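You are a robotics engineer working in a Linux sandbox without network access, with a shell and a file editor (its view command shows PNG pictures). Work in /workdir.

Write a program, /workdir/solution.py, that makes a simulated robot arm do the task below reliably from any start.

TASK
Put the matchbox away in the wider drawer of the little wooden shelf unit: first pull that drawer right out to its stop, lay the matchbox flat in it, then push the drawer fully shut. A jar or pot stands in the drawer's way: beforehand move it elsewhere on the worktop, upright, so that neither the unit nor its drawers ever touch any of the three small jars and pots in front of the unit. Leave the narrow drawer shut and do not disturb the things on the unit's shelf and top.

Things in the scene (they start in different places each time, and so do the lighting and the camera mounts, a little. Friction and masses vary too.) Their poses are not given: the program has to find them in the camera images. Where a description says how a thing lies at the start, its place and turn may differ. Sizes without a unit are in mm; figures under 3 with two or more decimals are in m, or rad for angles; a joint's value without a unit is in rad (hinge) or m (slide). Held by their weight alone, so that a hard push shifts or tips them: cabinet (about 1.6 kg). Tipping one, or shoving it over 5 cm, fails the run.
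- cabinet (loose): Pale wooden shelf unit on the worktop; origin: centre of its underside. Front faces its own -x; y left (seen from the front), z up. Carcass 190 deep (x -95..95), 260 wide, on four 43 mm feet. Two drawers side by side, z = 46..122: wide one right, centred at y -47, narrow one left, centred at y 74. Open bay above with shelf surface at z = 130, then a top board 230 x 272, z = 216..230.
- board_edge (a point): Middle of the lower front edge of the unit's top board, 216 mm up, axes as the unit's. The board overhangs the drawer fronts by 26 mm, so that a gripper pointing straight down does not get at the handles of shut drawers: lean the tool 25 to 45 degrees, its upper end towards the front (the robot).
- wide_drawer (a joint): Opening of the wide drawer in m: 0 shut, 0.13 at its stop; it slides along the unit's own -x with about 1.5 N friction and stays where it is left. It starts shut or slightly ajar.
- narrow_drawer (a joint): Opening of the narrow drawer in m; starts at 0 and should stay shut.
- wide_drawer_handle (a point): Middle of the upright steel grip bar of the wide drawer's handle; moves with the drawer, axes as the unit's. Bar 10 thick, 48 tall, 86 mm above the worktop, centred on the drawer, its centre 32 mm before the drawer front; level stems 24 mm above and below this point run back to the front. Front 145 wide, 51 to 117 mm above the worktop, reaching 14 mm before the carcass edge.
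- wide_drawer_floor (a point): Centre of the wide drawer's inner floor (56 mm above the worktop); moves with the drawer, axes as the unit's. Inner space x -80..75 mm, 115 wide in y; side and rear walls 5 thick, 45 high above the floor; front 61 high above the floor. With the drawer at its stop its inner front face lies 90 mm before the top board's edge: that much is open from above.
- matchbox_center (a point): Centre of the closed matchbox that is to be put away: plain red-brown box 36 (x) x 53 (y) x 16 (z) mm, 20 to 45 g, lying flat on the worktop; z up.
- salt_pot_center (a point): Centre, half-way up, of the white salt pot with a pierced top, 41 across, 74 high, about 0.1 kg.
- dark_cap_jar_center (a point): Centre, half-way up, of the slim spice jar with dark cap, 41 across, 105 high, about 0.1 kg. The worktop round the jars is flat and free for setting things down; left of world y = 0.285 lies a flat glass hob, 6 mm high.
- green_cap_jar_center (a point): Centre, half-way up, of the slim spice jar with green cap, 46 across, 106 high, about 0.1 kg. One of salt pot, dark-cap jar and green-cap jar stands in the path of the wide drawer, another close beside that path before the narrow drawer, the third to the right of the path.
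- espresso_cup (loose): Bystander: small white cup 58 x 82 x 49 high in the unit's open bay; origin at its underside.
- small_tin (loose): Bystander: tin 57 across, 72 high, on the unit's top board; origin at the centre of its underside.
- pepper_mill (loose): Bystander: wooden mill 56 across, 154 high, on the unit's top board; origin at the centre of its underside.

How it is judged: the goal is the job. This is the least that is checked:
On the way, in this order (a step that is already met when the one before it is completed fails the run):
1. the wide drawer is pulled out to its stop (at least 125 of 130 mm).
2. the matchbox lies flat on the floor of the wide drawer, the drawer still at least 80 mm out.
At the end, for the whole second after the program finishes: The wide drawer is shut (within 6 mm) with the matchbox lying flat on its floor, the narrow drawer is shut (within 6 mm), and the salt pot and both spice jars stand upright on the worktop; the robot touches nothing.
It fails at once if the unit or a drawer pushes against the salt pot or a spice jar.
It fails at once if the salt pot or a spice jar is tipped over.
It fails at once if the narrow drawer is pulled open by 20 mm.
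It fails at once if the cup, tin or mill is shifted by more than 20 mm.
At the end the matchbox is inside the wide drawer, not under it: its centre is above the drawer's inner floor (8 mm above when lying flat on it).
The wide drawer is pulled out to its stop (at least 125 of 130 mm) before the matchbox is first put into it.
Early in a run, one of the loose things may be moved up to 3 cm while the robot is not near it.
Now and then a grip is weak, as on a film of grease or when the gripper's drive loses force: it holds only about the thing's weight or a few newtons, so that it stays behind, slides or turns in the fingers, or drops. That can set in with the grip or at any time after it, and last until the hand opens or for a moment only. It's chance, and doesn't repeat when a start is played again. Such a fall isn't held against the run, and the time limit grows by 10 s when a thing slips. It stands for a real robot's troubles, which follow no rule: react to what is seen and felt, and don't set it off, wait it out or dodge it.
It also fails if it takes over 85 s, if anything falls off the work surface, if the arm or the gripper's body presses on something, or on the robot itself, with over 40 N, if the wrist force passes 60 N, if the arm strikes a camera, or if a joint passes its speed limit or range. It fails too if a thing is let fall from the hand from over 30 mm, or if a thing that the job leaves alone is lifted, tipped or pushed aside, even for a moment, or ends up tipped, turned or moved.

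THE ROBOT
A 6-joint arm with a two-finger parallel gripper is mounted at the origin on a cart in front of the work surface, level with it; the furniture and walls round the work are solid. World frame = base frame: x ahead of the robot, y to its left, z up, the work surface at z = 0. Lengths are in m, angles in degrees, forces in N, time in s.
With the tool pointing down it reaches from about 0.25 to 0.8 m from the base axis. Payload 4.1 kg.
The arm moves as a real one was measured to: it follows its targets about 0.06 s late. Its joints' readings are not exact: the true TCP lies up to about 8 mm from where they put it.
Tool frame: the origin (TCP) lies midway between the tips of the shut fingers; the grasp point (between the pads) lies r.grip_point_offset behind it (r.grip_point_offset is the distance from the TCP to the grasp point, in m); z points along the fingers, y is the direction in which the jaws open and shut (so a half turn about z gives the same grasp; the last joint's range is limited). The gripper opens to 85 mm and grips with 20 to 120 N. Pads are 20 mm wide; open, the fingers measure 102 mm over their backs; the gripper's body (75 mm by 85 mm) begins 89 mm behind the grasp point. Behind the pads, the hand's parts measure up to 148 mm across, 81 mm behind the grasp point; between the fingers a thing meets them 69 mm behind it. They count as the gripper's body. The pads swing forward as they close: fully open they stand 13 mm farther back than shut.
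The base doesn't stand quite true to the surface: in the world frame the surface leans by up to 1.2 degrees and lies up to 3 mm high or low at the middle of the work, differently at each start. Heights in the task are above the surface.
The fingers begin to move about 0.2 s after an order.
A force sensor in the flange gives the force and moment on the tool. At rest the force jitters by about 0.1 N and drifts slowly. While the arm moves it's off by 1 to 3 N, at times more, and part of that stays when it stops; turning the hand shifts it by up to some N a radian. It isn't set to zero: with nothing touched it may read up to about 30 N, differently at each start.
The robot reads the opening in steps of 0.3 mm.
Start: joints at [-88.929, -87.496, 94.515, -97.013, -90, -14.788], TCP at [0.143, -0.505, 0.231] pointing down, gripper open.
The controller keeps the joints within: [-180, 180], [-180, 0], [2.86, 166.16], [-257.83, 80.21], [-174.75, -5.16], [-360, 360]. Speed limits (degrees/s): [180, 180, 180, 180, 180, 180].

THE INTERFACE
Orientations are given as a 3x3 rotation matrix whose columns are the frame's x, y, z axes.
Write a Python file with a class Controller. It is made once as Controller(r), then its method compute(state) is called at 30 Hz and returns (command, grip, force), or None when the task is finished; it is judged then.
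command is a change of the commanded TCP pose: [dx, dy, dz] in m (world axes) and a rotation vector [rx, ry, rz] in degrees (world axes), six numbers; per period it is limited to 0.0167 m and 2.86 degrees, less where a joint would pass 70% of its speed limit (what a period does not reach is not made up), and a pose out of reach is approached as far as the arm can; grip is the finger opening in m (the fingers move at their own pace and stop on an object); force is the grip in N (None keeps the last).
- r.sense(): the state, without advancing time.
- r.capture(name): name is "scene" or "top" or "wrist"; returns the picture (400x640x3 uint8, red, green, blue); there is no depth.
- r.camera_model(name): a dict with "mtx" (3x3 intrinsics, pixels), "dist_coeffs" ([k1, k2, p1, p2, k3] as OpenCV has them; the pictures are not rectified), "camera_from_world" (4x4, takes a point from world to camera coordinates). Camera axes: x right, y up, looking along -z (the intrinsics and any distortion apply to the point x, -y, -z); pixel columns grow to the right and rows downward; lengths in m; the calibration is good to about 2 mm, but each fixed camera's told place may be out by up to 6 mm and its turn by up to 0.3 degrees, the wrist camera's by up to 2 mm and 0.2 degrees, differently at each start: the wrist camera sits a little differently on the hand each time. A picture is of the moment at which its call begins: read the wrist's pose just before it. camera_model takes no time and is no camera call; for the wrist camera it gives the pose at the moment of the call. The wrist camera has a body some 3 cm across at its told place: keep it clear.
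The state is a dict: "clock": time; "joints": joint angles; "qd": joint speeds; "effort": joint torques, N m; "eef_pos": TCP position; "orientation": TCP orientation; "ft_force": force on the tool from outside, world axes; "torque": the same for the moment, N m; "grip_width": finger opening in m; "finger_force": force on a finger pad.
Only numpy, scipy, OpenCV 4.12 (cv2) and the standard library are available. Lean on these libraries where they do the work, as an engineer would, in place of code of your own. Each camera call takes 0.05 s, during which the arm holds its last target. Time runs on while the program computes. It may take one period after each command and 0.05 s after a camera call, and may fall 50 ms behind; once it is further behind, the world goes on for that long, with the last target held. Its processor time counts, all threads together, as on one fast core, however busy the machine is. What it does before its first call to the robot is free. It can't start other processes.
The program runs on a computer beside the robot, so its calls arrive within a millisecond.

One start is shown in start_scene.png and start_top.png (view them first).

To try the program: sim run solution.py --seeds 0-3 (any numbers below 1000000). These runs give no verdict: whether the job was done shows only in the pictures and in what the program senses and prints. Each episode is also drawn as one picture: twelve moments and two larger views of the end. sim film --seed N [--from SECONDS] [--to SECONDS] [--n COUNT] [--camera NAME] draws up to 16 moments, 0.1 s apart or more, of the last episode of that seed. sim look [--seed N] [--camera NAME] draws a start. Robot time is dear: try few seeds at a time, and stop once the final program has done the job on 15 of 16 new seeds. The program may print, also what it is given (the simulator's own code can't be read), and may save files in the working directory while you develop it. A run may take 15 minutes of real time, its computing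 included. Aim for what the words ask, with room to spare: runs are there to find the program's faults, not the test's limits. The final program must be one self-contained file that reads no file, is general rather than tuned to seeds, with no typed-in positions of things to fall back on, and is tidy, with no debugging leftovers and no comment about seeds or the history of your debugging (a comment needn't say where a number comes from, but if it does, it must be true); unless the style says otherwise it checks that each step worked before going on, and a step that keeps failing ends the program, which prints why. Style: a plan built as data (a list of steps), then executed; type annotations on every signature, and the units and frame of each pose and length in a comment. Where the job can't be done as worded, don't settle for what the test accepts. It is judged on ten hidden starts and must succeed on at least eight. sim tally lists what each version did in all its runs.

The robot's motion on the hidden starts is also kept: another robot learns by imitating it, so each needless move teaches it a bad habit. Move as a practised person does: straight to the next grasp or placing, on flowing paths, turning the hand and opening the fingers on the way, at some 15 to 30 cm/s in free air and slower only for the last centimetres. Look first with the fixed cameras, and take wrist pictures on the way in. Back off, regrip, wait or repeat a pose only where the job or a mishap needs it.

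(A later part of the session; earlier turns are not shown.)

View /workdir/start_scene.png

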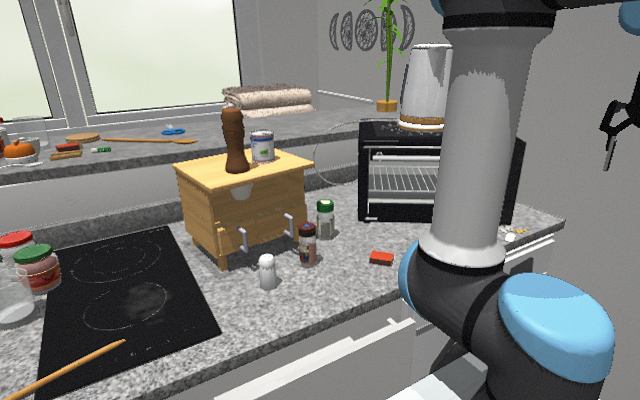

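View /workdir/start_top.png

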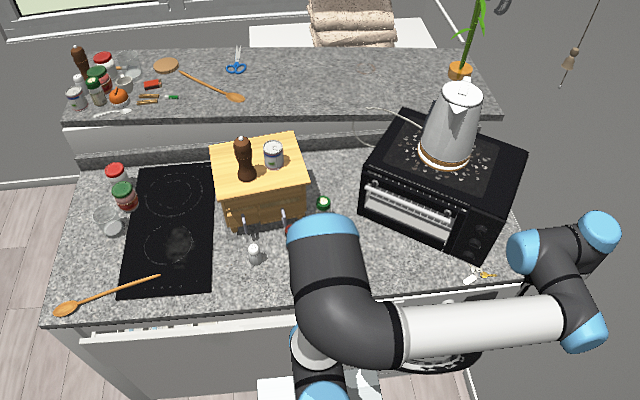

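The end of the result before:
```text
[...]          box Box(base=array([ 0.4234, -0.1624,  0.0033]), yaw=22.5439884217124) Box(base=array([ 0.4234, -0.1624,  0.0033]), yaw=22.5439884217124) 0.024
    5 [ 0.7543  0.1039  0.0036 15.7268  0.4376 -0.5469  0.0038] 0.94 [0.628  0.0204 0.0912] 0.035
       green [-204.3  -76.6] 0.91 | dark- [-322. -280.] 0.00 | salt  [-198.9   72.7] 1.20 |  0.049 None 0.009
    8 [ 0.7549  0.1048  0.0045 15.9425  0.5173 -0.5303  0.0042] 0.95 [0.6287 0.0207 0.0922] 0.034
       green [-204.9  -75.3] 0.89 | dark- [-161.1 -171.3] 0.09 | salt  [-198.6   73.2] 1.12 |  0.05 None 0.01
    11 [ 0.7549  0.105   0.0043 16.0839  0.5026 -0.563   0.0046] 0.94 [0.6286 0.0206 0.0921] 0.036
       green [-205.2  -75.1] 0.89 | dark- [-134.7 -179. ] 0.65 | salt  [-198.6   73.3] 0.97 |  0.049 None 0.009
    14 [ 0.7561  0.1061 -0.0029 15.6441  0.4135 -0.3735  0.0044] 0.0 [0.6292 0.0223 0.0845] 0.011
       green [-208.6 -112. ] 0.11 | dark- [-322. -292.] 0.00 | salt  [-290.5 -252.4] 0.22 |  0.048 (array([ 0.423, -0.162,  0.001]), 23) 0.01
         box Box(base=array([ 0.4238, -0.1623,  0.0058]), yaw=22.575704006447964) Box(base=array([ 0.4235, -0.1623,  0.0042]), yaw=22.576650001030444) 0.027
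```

```bash
cd /workdir; cat > tail.py <<'E'


# ---------------------------------------------------------------- moving
PERIOD = 1 / 30  # s
FAST, BRISK, NEAR, CREEP = 0.28, 0.18, 0.09, 0.025  # m/s: free air, among things, last centimetres, feeling
TURN_RATE = 55.0  # degrees/s
FINGER_DELAY = 0.2  # s from an order until the fingers move
TOUCH_FORCE, BUMP_FORCE = 4.0, 25.0  # N: an expected contact, an unexpected one
SMOOTHING = np.bartlett(15)[1:-1] / np.bartlett(15).sum()  # blends successive straight moves into curves


class StepFailed(Exception):
    """A step did not work; the message says why."""


def hand_rotation(pose: Array) -> Array:
    """Tool axes (columns, world frame) of a hand pose."""
    return Rotation.from_euler("ZY", [pose[3], -pose[4]], degrees=True).as_matrix() @ np.diag([1.0, -1.0, -1.0])


def hand_pose(point: Array, yaw: float, lean: float, ahead: float = 0.0) -> Array:
    """The hand pose whose TCP lies `ahead` m beyond `point` (m, world) along the fingers."""
    pose = np.r_[point, yaw, lean]
    pose[:3] += ahead * hand_rotation(pose)[:, 2]
    return pose


def backed(pose: Array, distance: float) -> Array:
    """The hand pose `distance` m back along the fingers."""
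    return hand_pose(pose[:3], pose[3], pose[4], -distance)


def shifted(pose: Array, offset: Array) -> Array:
    """The hand pose moved by `offset` (m, world)."""
    return pose + np.r_[offset, 0, 0]


def hand_spheres(pose: Array, opening: float) -> tuple[Array, Array]:
    """Spheres that cover the hand with its fingers `opening` m apart: centres (m, world), radii (m)."""
    half = opening / 2
    parts = [(half + 0.002, 0.012, 0.011), (half + 0.002, 0.035, 0.011), (half + 0.008, 0.056, 0.015),
             (half / 2 + 0.032, 0.078, 0.016), (half / 6 + 0.051, 0.100, 0.017),
             (0.010, 0.140, 0.042)]  # m: off the tool's axis, behind the TCP, radius
    table = np.array([(0, side * y, -back, radius) for y, back, radius in parts for side in (1, -1)])
    return pose[:3] + table[:, :3] @ hand_rotation(pose).T, table[:, 3]


def jar_gap(centres: Array, radii: Array, jar: Jar, base: Array) -> Array:
    """Least gap (m) between spheres (last axis but one of `centres`) and a jar standing at `base` (m, world)."""
    offset = centres - base
    sideways = np.maximum(np.hypot(offset[..., 0], offset[..., 1]) - jar.radius, 0)
    return (np.hypot(sideways, np.maximum(offset[..., 2] - jar.height, 0)) - radii).min(-1)


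class Arm:
    """Moves the hand: a lead pose runs along straight lines and the command is its moving average."""

    def __init__(self, state: dict[str, Any]) -> None:
        self.state = state
        axes = np.asarray(state["orientation"])
        self.sent = np.r_[state["eef_pos"], np.degrees(np.arctan2(axes[1, 0], axes[0, 0])), 0.0]  # hand pose
        self.lead = self.sent.copy()  # hand pose
        self.trail = deque([self.lead] * len(SMOOTHING), maxlen=len(SMOOTHING))
        self.forces = deque([np.asarray(state["ft_force"])] * 12, maxlen=12)  # N, world
        self.grip, self.squeeze = float(state["grip_width"]), 40.0  # m, N

    @property
    def tcp(self) -> Array:
        """Measured TCP, m, world."""
        return np.asarray(self.state["eef_pos"])

    @property
    def width(self) -> float:
        """Measured finger opening, m."""
        return float(self.state["grip_width"])

    def update(self, state: dict[str, Any]) -> None:
        self.state = state
        self.forces.append(np.asarray(state["ft_force"]))

    def command(self) -> tuple[Array, float, float]:
        self.trail.append(self.lead)
        pose = SMOOTHING @ np.array(self.trail)
        turn = Rotation.from_matrix(hand_rotation(pose) @ hand_rotation(self.sent).T).as_rotvec(degrees=True)
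        change, self.sent = np.r_[pose[:3] - self.sent[:3], turn], pose
        return change, self.grip, self.squeeze

    def halt(self, pose: Array) -> None:
        """Drop the rest of the move and hold the hand pose."""
        self.lead = pose
        self.trail.extend([pose] * len(SMOOTHING))

    def contact(self, direction: Array, force: float = TOUCH_FORCE) -> Callable[[], bool]:
        """A test for whether something resists a move along `direction` (world) by `force` N more than now."""
        rest = np.mean(list(self.forces)[-6:], axis=0)
        return lambda: float((rest - self.forces[-1]) @ direction) > force

    def _run(self, poses: Sequence[Array], until: Optional[Callable[[], bool]]) -> Task:
        for pose in poses:
            self.lead = pose
            yield
            if np.linalg.norm(self.forces[-1] - self.forces[0]) > BUMP_FORCE and not (until and until()):
                self.halt(np.r_[self.tcp, self.sent[3:]])
                raise StepFailed("the hand bumped into something")
            if until and until():
                self.halt(np.r_[self.tcp, self.sent[3:]])
                return True
        return False

    def go(self, pose: Array, speed: float, until: Optional[Callable[[], bool]] = None) -> Task:
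        """Lead the hand to a pose at `speed` m/s; ends with the hand still moving. True if `until` stopped it."""
        change = pose - self.lead
        duration = max(np.linalg.norm(change[:3]) / speed, np.linalg.norm(change[3:]) / TURN_RATE)
        poses = np.linspace(self.lead, pose, max(1, round(duration / PERIOD)) + 1)[1:]
        return (yield from self._run(poses, until))

    def wait(self, seconds: float, until: Optional[Callable[[], bool]] = None) -> Task:
        """Let the hand catch up with its lead. True if `until` stopped it."""
        return (yield from self._run([self.lead] * round(seconds / PERIOD), until))

    def feel(self, pose: Array, until: Callable[[], bool]) -> Task:
        """Creep to a pose, or only until `until` holds, which is then the result."""
        return (yield from self.go(pose, CREEP, until)) or (yield from self.wait(0.3, until))

    def close(self, force: float) -> Task:
        """Shut the fingers with `force` N; the result is the opening (m) at which they stop."""
        self.grip, self.squeeze = 0.0, force
        yield from self.wait(FINGER_DELAY + 2 * PERIOD)
        widths = deque([np.inf], maxlen=3)
        for _ in range(45):
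            widths.append(self.width)
            if len(widths) == 3 and np.ptp(widths) < 0.0005:
                break
            yield
        return self.width

    def release(self, opening: float) -> Task:
        """Open the fingers to `opening` m and wait until they have let go."""
        free = min(self.width + 0.006, opening - 0.002)
        self.grip = opening
        for _ in range(30):
            if self.width > free:
                return
            yield
        raise StepFailed("the fingers did not open")


# ---------------------------------------------------------------- the job
JAR_LEAN, HANDLE_LEAN, BOX_LEAN = 25.0, 35.0, 17.0  # degrees; they keep hand and camera off the top board
JAR_PLAY, HANDLE_OPENING, BOX_PLAY = 0.028, 0.036, 0.026  # m: the fingers' opening beyond a thing, or in all
TIP_REACH = 0.008  # m: how far the leaning fingertips reach ahead of the TCP towards a drawer front
CLEAR_HEIGHT = 0.145  # m above the worktop: the TCP passes over jars and drawer fronts
JAR_LIFT = 0.022  # m
BOX_GRIP_HEIGHT = 0.0055  # m: TCP above the matchbox's underside
BOX_PLACE = np.array([-0.047, DRAWER_Y, DRAWER_FLOOR])  # m, unit frame, drawer shut: where the matchbox goes
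FREE_WORKTOP = ((0.395, 0.62), (-0.20, 0.24))  # m, world x and y: inside the worktop's edge, hob and oven
JAR_ZONE = (np.array([-0.20, -0.05, 0.0]), (0.12, 0.20))  # m, unit frame: centre, half sizes
BOX_ZONE = (np.array([-0.25, -0.15, 0.0]), (0.22, 0.36))  # m, unit frame: centre, half sizes
FIXED_SLACK, WRIST_SLACK = 0.005, 0.0001  # m; the wrist camera is the reference for grasping
BROAD_DOUBT = np.array([0.03, 0.03, 0.004, 5.0, 0.7, 0.7, 0.02])  # in the unit's params (m, degrees)
FINE_DOUBT = np.array([0.008, 0.008, 0.005, 0.3, 0.25, 0.25, 0.008])
JAR_SCORE = 0.35  # least score of a jar's top that counts as seen


class Job:
    """What is known about the scene, and the steps of the task."""

    def __init__(self, robot: Any, arm: Arm) -> None:
        self.robot, self.arm = robot, arm
        self.unit: Unit
        self.jars: dict[Jar, Array] = {}  # centres of their undersides, m, world
        self.box: Optional[Box] = None
        self.held_jar = SALT
        self.held_width = 0.0  # m: finger opening on the thing last grasped
        self.box_height = BOX_GRIP_HEIGHT  # m: TCP above the held matchbox's underside

    # -------- looking
    def picture(self, camera: str) -> View:
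        model = self.robot.camera_model(camera)
        return View(self.robot.capture(camera), model, WRIST_SLACK if camera == "wrist" else FIXED_SLACK)

    def look_round(self, prior: Optional[Unit]) -> None:
        """Find the unit, the jars and the matchbox with the fixed cameras."""
        views = [self.picture("scene"), self.picture("top")]
        prior = prior or guess_unit(views[1])
        if prior is None:
            raise StepFailed("the unit is not in the top picture")
        unit, views, share = fit_unit(prior, BROAD_DOUBT, views, (16, 6, 3))
        if share < 0.45:
            raise StepFailed("the unit's outline does not fit the fixed cameras' pictures")
        self.unit = unit
        for jar in JARS:
            sightings = [find_jar(jar, view, unit, unit.world(JAR_ZONE[0]), JAR_ZONE[1], 0.002) for view in views]
            base, score = max(sightings, key=lambda sighting: sighting[1])
            if score > JAR_SCORE:
                self.jars[jar] = base
        for view in views:
            self.see_box(view)

    def see_unit(self, view: View) -> bool:
        """Refine the unit's pose and the drawer's opening from a wrist picture."""
        for doubt, reaches in ((FINE_DOUBT, (12, 3)), (BROAD_DOUBT * [1, 1, 1, 0.4, 0.4, 0.4, 1], (50, 20, 7, 3))):
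            unit, _, share = fit_unit(self.unit, doubt, [view], reaches)
            if share > 0.7:
                self.unit = unit
                return True
        return False

    def see_jar(self, jar: Jar, view: View, half: float = 0.045) -> bool:
        """Update a jar's place from a wrist picture, searching `half` m round where it was."""
        if jar in self.jars:
            near = self.unit.world(self.unit.local(self.jars[jar]) * [1, 1, 0])
            base, score = find_jar(jar, view, self.unit, near, (half, half), 0.0015)
        else:
            base, score = find_jar(jar, view, self.unit, self.unit.world(JAR_ZONE[0]), JAR_ZONE[1], 0.002)
        if score > JAR_SCORE + 0.15:
            self.jars[jar] = base
        return score > JAR_SCORE + 0.15

    def see_box(self, view: View) -> bool:
        """Update the place of the matchbox on the worktop."""
        box = find_box(view, self.unit, self.unit.world(BOX_ZONE[0]), BOX_ZONE[1])
        self.box = box or self.box
        return box is not None

    def box_in_drawer(self, view: View) -> bool:
        """Whether the matchbox is seen lying flat on the wide drawer's floor."""
        box = find_box(view, self.unit, self.unit.world(BOX_PLACE, 1), (0.07, 0.07))
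        if box is None:
            return False
        place = self.unit.local(box.base) + [self.unit.opening, 0, 0]
        return bool(place[0] > WIDE_TRAY[0][0] and abs(place[1] - DRAWER_Y) < 0.05)

    # -------- choosing
    def height(self, point: Array) -> float:
        """Height (m) of a world point above the worktop."""
        return float(self.unit.local(point[:3])[2])

    def at_height(self, pose: Array, height: float) -> Array:
        """The hand pose moved straight up or down to put the TCP `height` m above the worktop."""
        return shifted(pose, (height - self.height(pose)) * UP)

    def path_gap(self, jar: Jar, base: Array) -> Array:
        """Gap (m) between a jar at `base` (m, world) and all that the wide drawer's front sweeps."""
        place = self.unit.local(base)
        ahead = np.maximum(WIDE_FRONT[0][0] - DRAWER_TRAVEL - place[..., 0], 0)
        beside = np.maximum(abs(place[..., 1] - DRAWER_Y) - np.ptp(WIDE_FRONT[1]) / 2, 0)
        return np.hypot(ahead, beside) - jar.radius

    def jar_in_the_way(self) -> Optional[Jar]:
        """The jar nearest the middle of the wide drawer's path, of those in it."""
        blocking = [jar for jar, base in self.jars.items() if self.path_gap(jar, base) < 0.002]
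        return min(blocking, key=lambda jar: abs(self.unit.local(self.jars[jar])[1] - DRAWER_Y), default=None)

    def hand_gap(self, pose: Array, opening: float, ignore: Optional[Jar] = None) -> float:
        """Least gap (m) between the hand and the jars."""
        spheres = hand_spheres(pose, opening)
        return min((float(jar_gap(*spheres, jar, base)) for jar, base in self.jars.items() if jar is not ignore), default=1.0)

    def jar_grasp(self, jar: Jar) -> Array:
        """Hand pose on the jar, turned only as far as it takes to keep off its neighbours."""
        point = self.jars[jar] + jar.grip_height * UP
        poses = [hand_pose(point, self.unit.yaw + turn, JAR_LEAN, self.robot.grip_point_offset)
                 for turn in (0, 8, -8, 16, -16, 24, -24)]
        return max(poses, key=lambda pose: min(self.hand_gap(pose, 2 * jar.radius + JAR_PLAY, jar), 0.014))

    def parking_place(self, jar: Jar, grasp: Array) -> Array:
        """The nearest place (m, world) for the held jar that leaves room for all that follows."""
        start = self.jars[jar]
        middle, half = np.mean(FREE_WORKTOP, axis=1), np.ptp(FREE_WORKTOP, axis=1) / 2
        places = self.unit.local(level_grid(np.r_[middle, 0], half, 0.01).reshape(-1, 3))
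        places = self.unit.world(places * [1, 1, 0])
        moves = np.linspace(0.2, 1, 7)[:, None, None] * (places - start)
        centres, radii = hand_spheres(grasp, 2 * jar.radius + JAR_PLAY)
        centres, radii = np.vstack([centres, start]), np.r_[radii, jar.radius]
        gaps = [self.path_gap(jar, places) - 0.01]
        for other, base in self.jars.items():
            if other is not jar:
                gaps.append(jar_gap(moves[:, :, None] + centres, radii, other, base).min(0))
        for opening in np.linspace(0.05, DRAWER_TRAVEL + 0.04, 7):  # m: the hand's way with the handle
            pulling = hand_spheres(self.handle_grasp(self.unit.opened(opening)), HANDLE_OPENING)
            gaps.append(jar_gap(*pulling, jar, places[:, None]) - 0.01)
        if self.box:
            gaps.append(np.linalg.norm(moves + start - self.box.base, axis=-1).min(0) - 0.11)
        room = np.min(gaps, axis=0)
        best = np.argmax(np.minimum(room, 0.025) - 0.1 * np.linalg.norm(places - start, axis=1))
        if room[best] < 0.003:
            raise StepFailed("there is no free place for the jar")
        return places[best]

    def handle_grasp(self, unit: Unit) -> Array:
        """Hand pose with the wide drawer's bar between the pads."""
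        return hand_pose(unit.world(WIDE_HANDLE, 1), unit.yaw, HANDLE_LEAN, self.robot.grip_point_offset)

    def box_grasp(self, box: Box, width: Optional[float] = None) -> tuple[Array, float]:
        """Hand pose on the matchbox and its size (m) between the fingers; `width` fixes the latter."""
        options = []
        for quarter in range(4):
            size = float(BOX_SIZE[1 - quarter % 2])
            turn = (box.yaw + 90 * quarter - self.unit.yaw + 180) % 360 - 180
            if abs(turn) < 110 and width in (None, size):
                pose = hand_pose(box.base + BOX_GRIP_HEIGHT * UP, self.unit.yaw + turn, BOX_LEAN)
                crowding = max(0.012 - self.hand_gap(pose, size + BOX_PLAY), 0)
                options.append((abs(turn) + 45 * (quarter % 2) + 10000 * crowding, pose, size))
        return min(options, key=lambda option: option[0])[1:]

    # -------- shared moves
    def withdraw(self, height: float = CLEAR_HEIGHT, until: Optional[Callable[[], bool]] = None) -> Task:
        """Back out along the fingers until the TCP is `height` m above the worktop."""
        rise = height - self.height(self.arm.lead)
        if rise > 0:
            yield from self.arm.go(backed(self.arm.lead, rise / np.cos(np.radians(self.arm.lead[4]))), BRISK, until)

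    def slipped(self) -> bool:
        """Whether the fingers have shut further on what they held."""
        return self.arm.width < self.held_width - 0.005

    def jar_is_held(self, jar: Jar, offset: Array) -> bool:
        """Whether the jar's top is still where its underside at `offset` (m, world) from the TCP puts it."""
        expected = np.asarray(self.robot.sense()["eef_pos"]) + offset
        view = self.picture("wrist")
        top = expected + jar.height * UP
        sight = (top - view.eye) / (view.eye - top)[2]
        drops = (0.0, 0.007, 0.014, 0.021)  # m: a jar that has slid down looks smaller
        sightings = [find_jar(jar, view, self.unit, expected + drop * sight, (0.012, 0.012), 0.001) for drop in drops]
        best = int(np.argmax([score for _, score in sightings]))
        return bool(drops[best] < 0.01 and np.linalg.norm(sightings[best][0] - expected - drops[best] * sight) < 0.009)

    # -------- the steps
    def survey(self) -> Task:
        self.look_round(None)
        if self.jar_in_the_way() is None and len(self.jars) < len(JARS):
            yield
            raise StepFailed("the jar in the drawer's way is not seen")

    def grasp_jar(self) -> Task:
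        arm, jar = self.arm, self.jar_in_the_way()
        if jar is None:
            raise StepFailed("no jar is seen in the drawer's way")
        arm.grip = 2 * jar.radius + JAR_PLAY
        above = backed(self.jar_grasp(jar), 0.15)
        if np.linalg.norm(above[:3] - arm.lead[:3]) > 0.4:  # the long way in, bowed away from the robot's base
            via = arm.lead + 0.62 * (above - arm.lead)
            yield from arm.go(shifted(via, 0.1 * via[:3] * [1, 1, 0] + 0.02 * UP), FAST)
            yield from arm.go(arm.lead + 0.45 * (above - arm.lead), FAST)
            self.see_box(self.picture("wrist"))
        yield from arm.go(above, FAST)
        for distance in (0.115, 0.075):  # m from the grasp
            yield from arm.go(backed(self.jar_grasp(jar), distance), BRISK)
            view = self.picture("wrist")
            self.see_unit(view)
            seen = [each for each in JARS if self.see_jar(each, view)]
            jar = self.jar_in_the_way() or jar
        if jar not in seen or len(self.jars) < len(JARS):
            raise StepFailed("the wrist camera does not find the jars")
        grasp = self.jar_grasp(jar)
        if self.hand_gap(grasp, arm.grip, jar) < 0:
            raise StepFailed(f"there is no room for the hand round the {jar.name}")
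        yield from arm.go(backed(grasp, 0.05), NEAR)
        yield from arm.go(grasp, NEAR)
        yield from arm.wait(0.15)
        self.held_jar, self.held_width = jar, (yield from arm.close(40))
        if abs(self.held_width - 2 * jar.radius) > 0.012:
            yield from arm.release(2 * jar.radius + JAR_PLAY)
            raise StepFailed(f"the fingers stopped at {self.held_width * 1000:.0f} mm, not on the {jar.name}")

    def park_jar(self) -> Task:
        arm, jar = self.arm, self.held_jar
        grasp, offset = arm.lead, self.jars[jar] - arm.lead[:3]
        down = shifted(grasp, self.parking_place(jar, grasp) - self.jars[jar])
        start, end = shifted(grasp, JAR_LIFT * UP), shifted(down, JAR_LIFT * UP)
        yield from arm.go(start, NEAR)
        yield from arm.wait(0.1)
        held = True
        for part in (0.15, 0.7):
            stopped = yield from arm.go(start + part * (end - start), BRISK, self.slipped)
            held = not stopped and self.jar_is_held(jar, offset)
            if not held:
                down = self.at_height(np.r_[arm.sent], self.height(grasp))
                break
        else:
            yield from arm.go(end, BRISK)
        touching = arm.contact(-UP)
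        if not (yield from arm.go(shifted(down, 0.006 * UP), NEAR, touching)):
            yield from arm.feel(shifted(down, -0.006 * UP), touching)
        self.jars[jar] = arm.tcp + offset
        yield from arm.release(2 * jar.radius + JAR_PLAY)
        yield from self.withdraw(max(CLEAR_HEIGHT, jar.height + 0.045))
        if not self.see_jar(jar, self.picture("wrist")):
            self.look_round(self.unit)
        if self.jar_in_the_way():
            raise StepFailed("a jar still stands in the drawer's way" if held else f"the {jar.name} slipped")

    def grasp_handle(self) -> Task:
        arm = self.arm
        for distance, speed in ((0.095, FAST), (0.06, BRISK), (0.04, NEAR)):  # m from the grasp
            yield from arm.go(backed(self.handle_grasp(self.unit), distance), speed)
            arm.grip = HANDLE_OPENING
            if distance > 0.09:
                continue
            view = self.picture("wrist")
            if not self.see_unit(view):
                self.look_round(self.unit)
                raise StepFailed("the wrist camera does not find the handle")
            for jar in JARS:
                self.see_jar(jar, view)
        if self.jar_in_the_way():
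            raise StepFailed("a jar stands in the drawer's way")
        yield from arm.go(self.handle_grasp(self.unit), NEAR)
        yield from arm.wait(0.1)
        self.held_width = yield from arm.close(30)
        if abs(self.held_width - 2 * BAR_RADIUS) > 0.005:
            yield from arm.release(HANDLE_OPENING)
            raise StepFailed(f"the fingers stopped at {self.held_width * 1000:.0f} mm, not on the handle")

    def pull_drawer(self) -> Task:
        arm, outward = self.arm, -self.unit.rot[:, 0]
        start, first = arm.lead, self.unit.opening
        stop = shifted(start, (DRAWER_TRAVEL - first) * outward)
        resisted = arm.contact(outward, TOUCH_FORCE + 1.5)

        def ended() -> bool:
            return resisted() or self.slipped()

        nearly = shifted(stop, -min(0.008, DRAWER_TRAVEL - first) * outward)
        if not (yield from arm.go(nearly, 0.14, ended)):
            yield from arm.feel(shifted(stop, 0.015 * outward), ended)
        opening = first + float((arm.tcp - start[:3]) @ outward)
        felt_stop = not self.slipped() and resisted() and opening > DRAWER_TRAVEL - 0.005
        self.unit = self.unit.opened(min(opening, DRAWER_TRAVEL))
        yield from arm.release(HANDLE_OPENING)
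        yield from self.withdraw()
        if felt_stop:
            self.unit = self.unit.opened(DRAWER_TRAVEL)
            return
        self.look_round(self.unit)
        self.see_unit(self.picture("wrist"))
        if self.unit.opening < DRAWER_TRAVEL - 0.002:
            raise StepFailed(f"the drawer is only {self.unit.opening * 1000:.0f} mm out")

    def grasp_box(self) -> Task:
        arm = self.arm
        if self.box is None:
            self.look_round(self.unit)
        if self.box is None and not self.see_box(self.picture("wrist")):
            raise StepFailed("the matchbox is not seen")
        grasp, width = self.box_grasp(self.box)
        arm.grip = width + BOX_PLAY
        yield from arm.go(self.at_height(backed(grasp, 0.08), CLEAR_HEIGHT), FAST)
        views = []
        for distance, speed in ((0.09, BRISK), (0.04, BRISK)):  # m from the grasp
            yield from arm.go(backed(grasp, distance), speed)
            view = self.picture("wrist")
            rough = find_box(view, self.unit, self.box.base, (0.09, 0.09))
            box = rough and fit_box(rough, views + [view], self.unit)
            if box:
                views.append(view)
                self.box = box
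                grasp, width = self.box_grasp(box, width)
        if not views:
            self.box = None
            raise StepFailed("the wrist camera does not find the matchbox")
        yield from arm.go(backed(grasp, 0.012), NEAR)
        touching = arm.contact(-UP, 6)
        if (yield from arm.go(grasp, 0.05, touching)) or (yield from arm.wait(0.2, touching)):
            yield from arm.go(shifted(arm.lead, 0.005 * UP), NEAR)
        self.held_width = yield from arm.close(30)
        if abs(self.held_width - width) > 0.005:
            yield from arm.release(width + BOX_PLAY)
            raise StepFailed(f"the fingers stopped at {self.held_width * 1000:.0f} mm, not on the matchbox")

    def lay_box(self) -> Task:
        arm = self.arm

        def laid() -> Array:
            return hand_pose(self.unit.world(BOX_PLACE + BOX_GRIP_HEIGHT * UP, 1), self.unit.yaw, BOX_LEAN)

        start, over = self.at_height(arm.lead, CLEAR_HEIGHT), self.at_height(laid(), CLEAR_HEIGHT)
        route = [(self.at_height(start, 0.07), BRISK), (start + 0.18 * (over - start), FAST),
                 (shifted(start + 0.6 * (over - start), 0.012 * UP), FAST), (over, FAST),
                 (self.at_height(over, 0.11), BRISK)]
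        for pose, speed in route:
            if (yield from arm.go(pose, speed, self.slipped)):
                break
        else:
            self.see_unit(self.picture("wrist"))
            yield from arm.go(shifted(laid(), 0.008 * UP), NEAR)
            yield from arm.feel(shifted(laid(), -0.002 * UP), arm.contact(-UP, 3))
        dropped = self.slipped()
        yield from arm.release(self.held_width + 0.014)
        yield from arm.go(self.at_height(arm.lead, CLEAR_HEIGHT), BRISK)
        if not self.box_in_drawer(self.picture("wrist")):
            self.box = None
            raise StepFailed("the matchbox slipped" if dropped else "the matchbox is not seen flat in the drawer")

    def shut_drawer(self) -> Task:
        """Push on the drawer's front with a fingertip on each side of the handle."""
        arm, inward = self.arm, self.unit.rot[:, 0]
        front = np.array([WIDE_FRONT[0][0] - TIP_REACH, DRAWER_Y, 0.080])  # m, unit frame: the pushing TCP
        touch = hand_pose(self.unit.world(front, 1), self.unit.yaw, HANDLE_LEAN)
        shut = shifted(touch, self.unit.opening * inward)
        arm.grip = HANDLE_OPENING
        yield from arm.go(self.at_height(shifted(touch, -0.022 * inward), CLEAR_HEIGHT - 0.005), BRISK)
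        yield from arm.go(shifted(touch, -0.02 * inward + 0.008 * UP), BRISK)
        yield from arm.go(shifted(touch, 0.004 * inward), 0.06)
        resisted = arm.contact(inward, TOUCH_FORCE + 1.5)
        if not (yield from arm.go(shifted(shut, -0.008 * inward), 0.14, resisted)):
            yield from arm.feel(shifted(shut, 0.005 * inward), resisted)
        self.unit = self.unit.opened(max(float((shut[:3] - arm.tcp) @ inward), 0.0))
        yield from arm.go(backed(shifted(arm.lead, -0.015 * inward), 0.07), BRISK)
        yield from arm.wait(0.4)
        if not self.see_unit(self.picture("wrist")):
            self.look_round(self.unit)
        if self.unit.opening > 0.004:
            raise StepFailed(f"the drawer is still {self.unit.opening * 1000:.0f} mm out")


@dataclass(frozen=True)
class Step:
    """One step of the plan; when it fails the plan goes on `back` steps earlier, `tries` times in all."""

    name: str
    action: Callable[[Job], Task]
    back: int = 0
    tries: int = 3


PLAN = [
    Step("find the things", Job.survey),
    Step("grasp the jar in the drawer's way", Job.grasp_jar),
    Step("set the jar aside", Job.park_jar, back=1),
    Step("grasp the handle", Job.grasp_handle),
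    Step("pull the drawer to its stop", Job.pull_drawer, back=1),
    Step("grasp the matchbox", Job.grasp_box),
    Step("lay the matchbox in the drawer", Job.lay_box, back=1),
    Step("push the drawer shut", Job.shut_drawer),
]


class Controller:
    """Executes PLAN, one control period per call."""

    def __init__(self, r: Any) -> None:
        self.arm = Arm(r.sense())
        self.job = Job(r, self.arm)
        self.task = self.execute(PLAN)

    def execute(self, plan: list[Step]) -> Task:
        index, failures = 0, [0] * len(plan)
        while index < len(plan):
            step = plan[index]
            try:
                yield from step.action(self.job)
                index += 1
            except StepFailed as failure:
                failures[index] += 1
                if failures[index] == step.tries:
                    print(f"Stopped: could not {step.name}: {failure}.")
                    return
                print(f"Trying again to {step.name}: {failure}.")
                if index:
                    yield from self.job.withdraw()
                index -= step.back
        print("Done: the matchbox is put away.")

    def compute(self, state: dict[str, Any]) -> Optional[tuple[Array, float, float]]:
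        self.arm.update(state)
        try:
            next(self.task)
        except StopIteration:
            return None
        return self.arm.command()
E
cat > devtail.py <<'E'

import pickle as _pk, time as _tm, sys as _sys
np.set_printoptions(precision=4,suppress=True,linewidth=160)
_L={'pics':[],'log':[],'ev':[]}
_C=Controller
def _wrap(name,obj,fmt):
    f=getattr(obj,name) if obj else globals()[name]
    def g(*a,**k):
        t=_tm.process_time();o=f(*a,**k)
        _L['ev'].append((_L['r'].sense()['clock'],name,len(_L['pics'])-1,fmt(a,o),round(_tm.process_time()-t,3)));return o
    if obj: setattr(obj,name,g)
    else: globals()[name]=g
_wrap('fit_unit',None,lambda a,o:(o[0].params,round(o[2],2)))
_wrap('find_jar',None,lambda a,o:(a[0].name,o[0],round(o[1],2)))
_wrap('find_box',None,lambda a,o:o and (o.base,round(o.yaw,1)))
_wrap('fit_box',None,lambda a,o:o and (o.base,round(o.yaw,1)))
_wrap('parking_place',Job,lambda a,o:(o,a[0].unit.local(o)))
_wrap('jar_is_held',Job,lambda a,o:o)
_wrap('halt',Arm,lambda a,o:a[1])
_p=Job.picture
def _pic(s,c):
    m=s.robot.camera_model(c);st=s.robot.sense();v=_p(s,c);_L['pics'].append((c,v.image,m,st,getattr(s,'unit',None) and s.unit.params));return v
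Job.picture=_pic
class Controller(_C):
    def __init__(s,r):
        _L['r']=r;super().__init__(r)
    def compute(s,st):
        try: o=super().compute(st)
        except Exception:
            import traceback;traceback.print_exc(file=_sys.stdout);o=None
        g=s.task.gi_yieldfrom
        _L['log'].append((st,s.arm.sent.copy(),s.arm.grip,g and g.__name__))
        if o is None:
            key=int(abs(_L['pics'][0][2]['camera_from_world'][0,3])*1e6)
            _pk.dump({k:v for k,v in _L.items() if k!='r'},open(f'/workdir/d/r{key}.pkl','wb'));print('key',key)
        return o
E
cat > build.sh <<'E'
cat head.py tail.py > solution.py; cat solution.py devtail.py > dev.py
E
cat > show.py <<'E'
import pickle,sys,cv2,numpy as np
np.set_printoptions(precision=4,suppress=True,linewidth=170)
L=pickle.load(open(f'd/r{sys.argv[1]}.pkl','rb'))
if len(sys.argv)>2:
    a,b=float(sys.argv[2]),float(sys.argv[3]);k=int(sys.argv[4]) if len(sys.argv)>4 else 1
    for st,p,g,n in L['log'][::k]:
        if a<=st['clock']<=b: print(f"{st['clock']:.2f}",n,(st['eef_pos']*1e3).round(1),((p[:3]-st['eef_pos'])*1e3).round(1),st['ft_force'].round(1),round(st['grip_width']*1e3,1),round(st['finger_force'],1))
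    sys.exit()
for e in L['ev']:
    if e[1]=='find_jar' and e[3][2]<0.3: continue
    print(f'{e[0]:.2f}',*e[1:])
last=None
for st,p,g,n in L['log']:
    if n!=last: print(f"{st['clock']:.2f}",n,round(st['grip_width']*1e3,1),end=' | ');last=n
ims=[]
for i,p in enumerate(L['pics']):
    im=p[1][...,::-1].copy();cv2.putText(im,f"{i} t={p[3]['clock']:.1f}",(5,390),0,0.8,(0,255,255),2);ims.append(cv2.resize(im,(480,300),interpolation=cv2.INTER_AREA))
while len(ims)%4: ims.append(ims[0]*0)
cv2.imwrite('d/o.png',np.vstack([np.hstack(ims[i:i+4]) for i in range(0,len(ims),4)]))
E
sh build.sh; sim run dev.py --seeds 0
```

```text
seed 0: ran (23.63 s, 0.1 s of it while the program computed)
  peaks (forces smoothed over 0.04 s; joint_speed as a share of its limit): {'wrist_N': 18.1, 'joint_speed': 0.32}
  printed:
    Done: the matchbox is put away.
    key 261824
seed 0 drawn, picture: /workdir/pics/film_12_0.png
1 run
```

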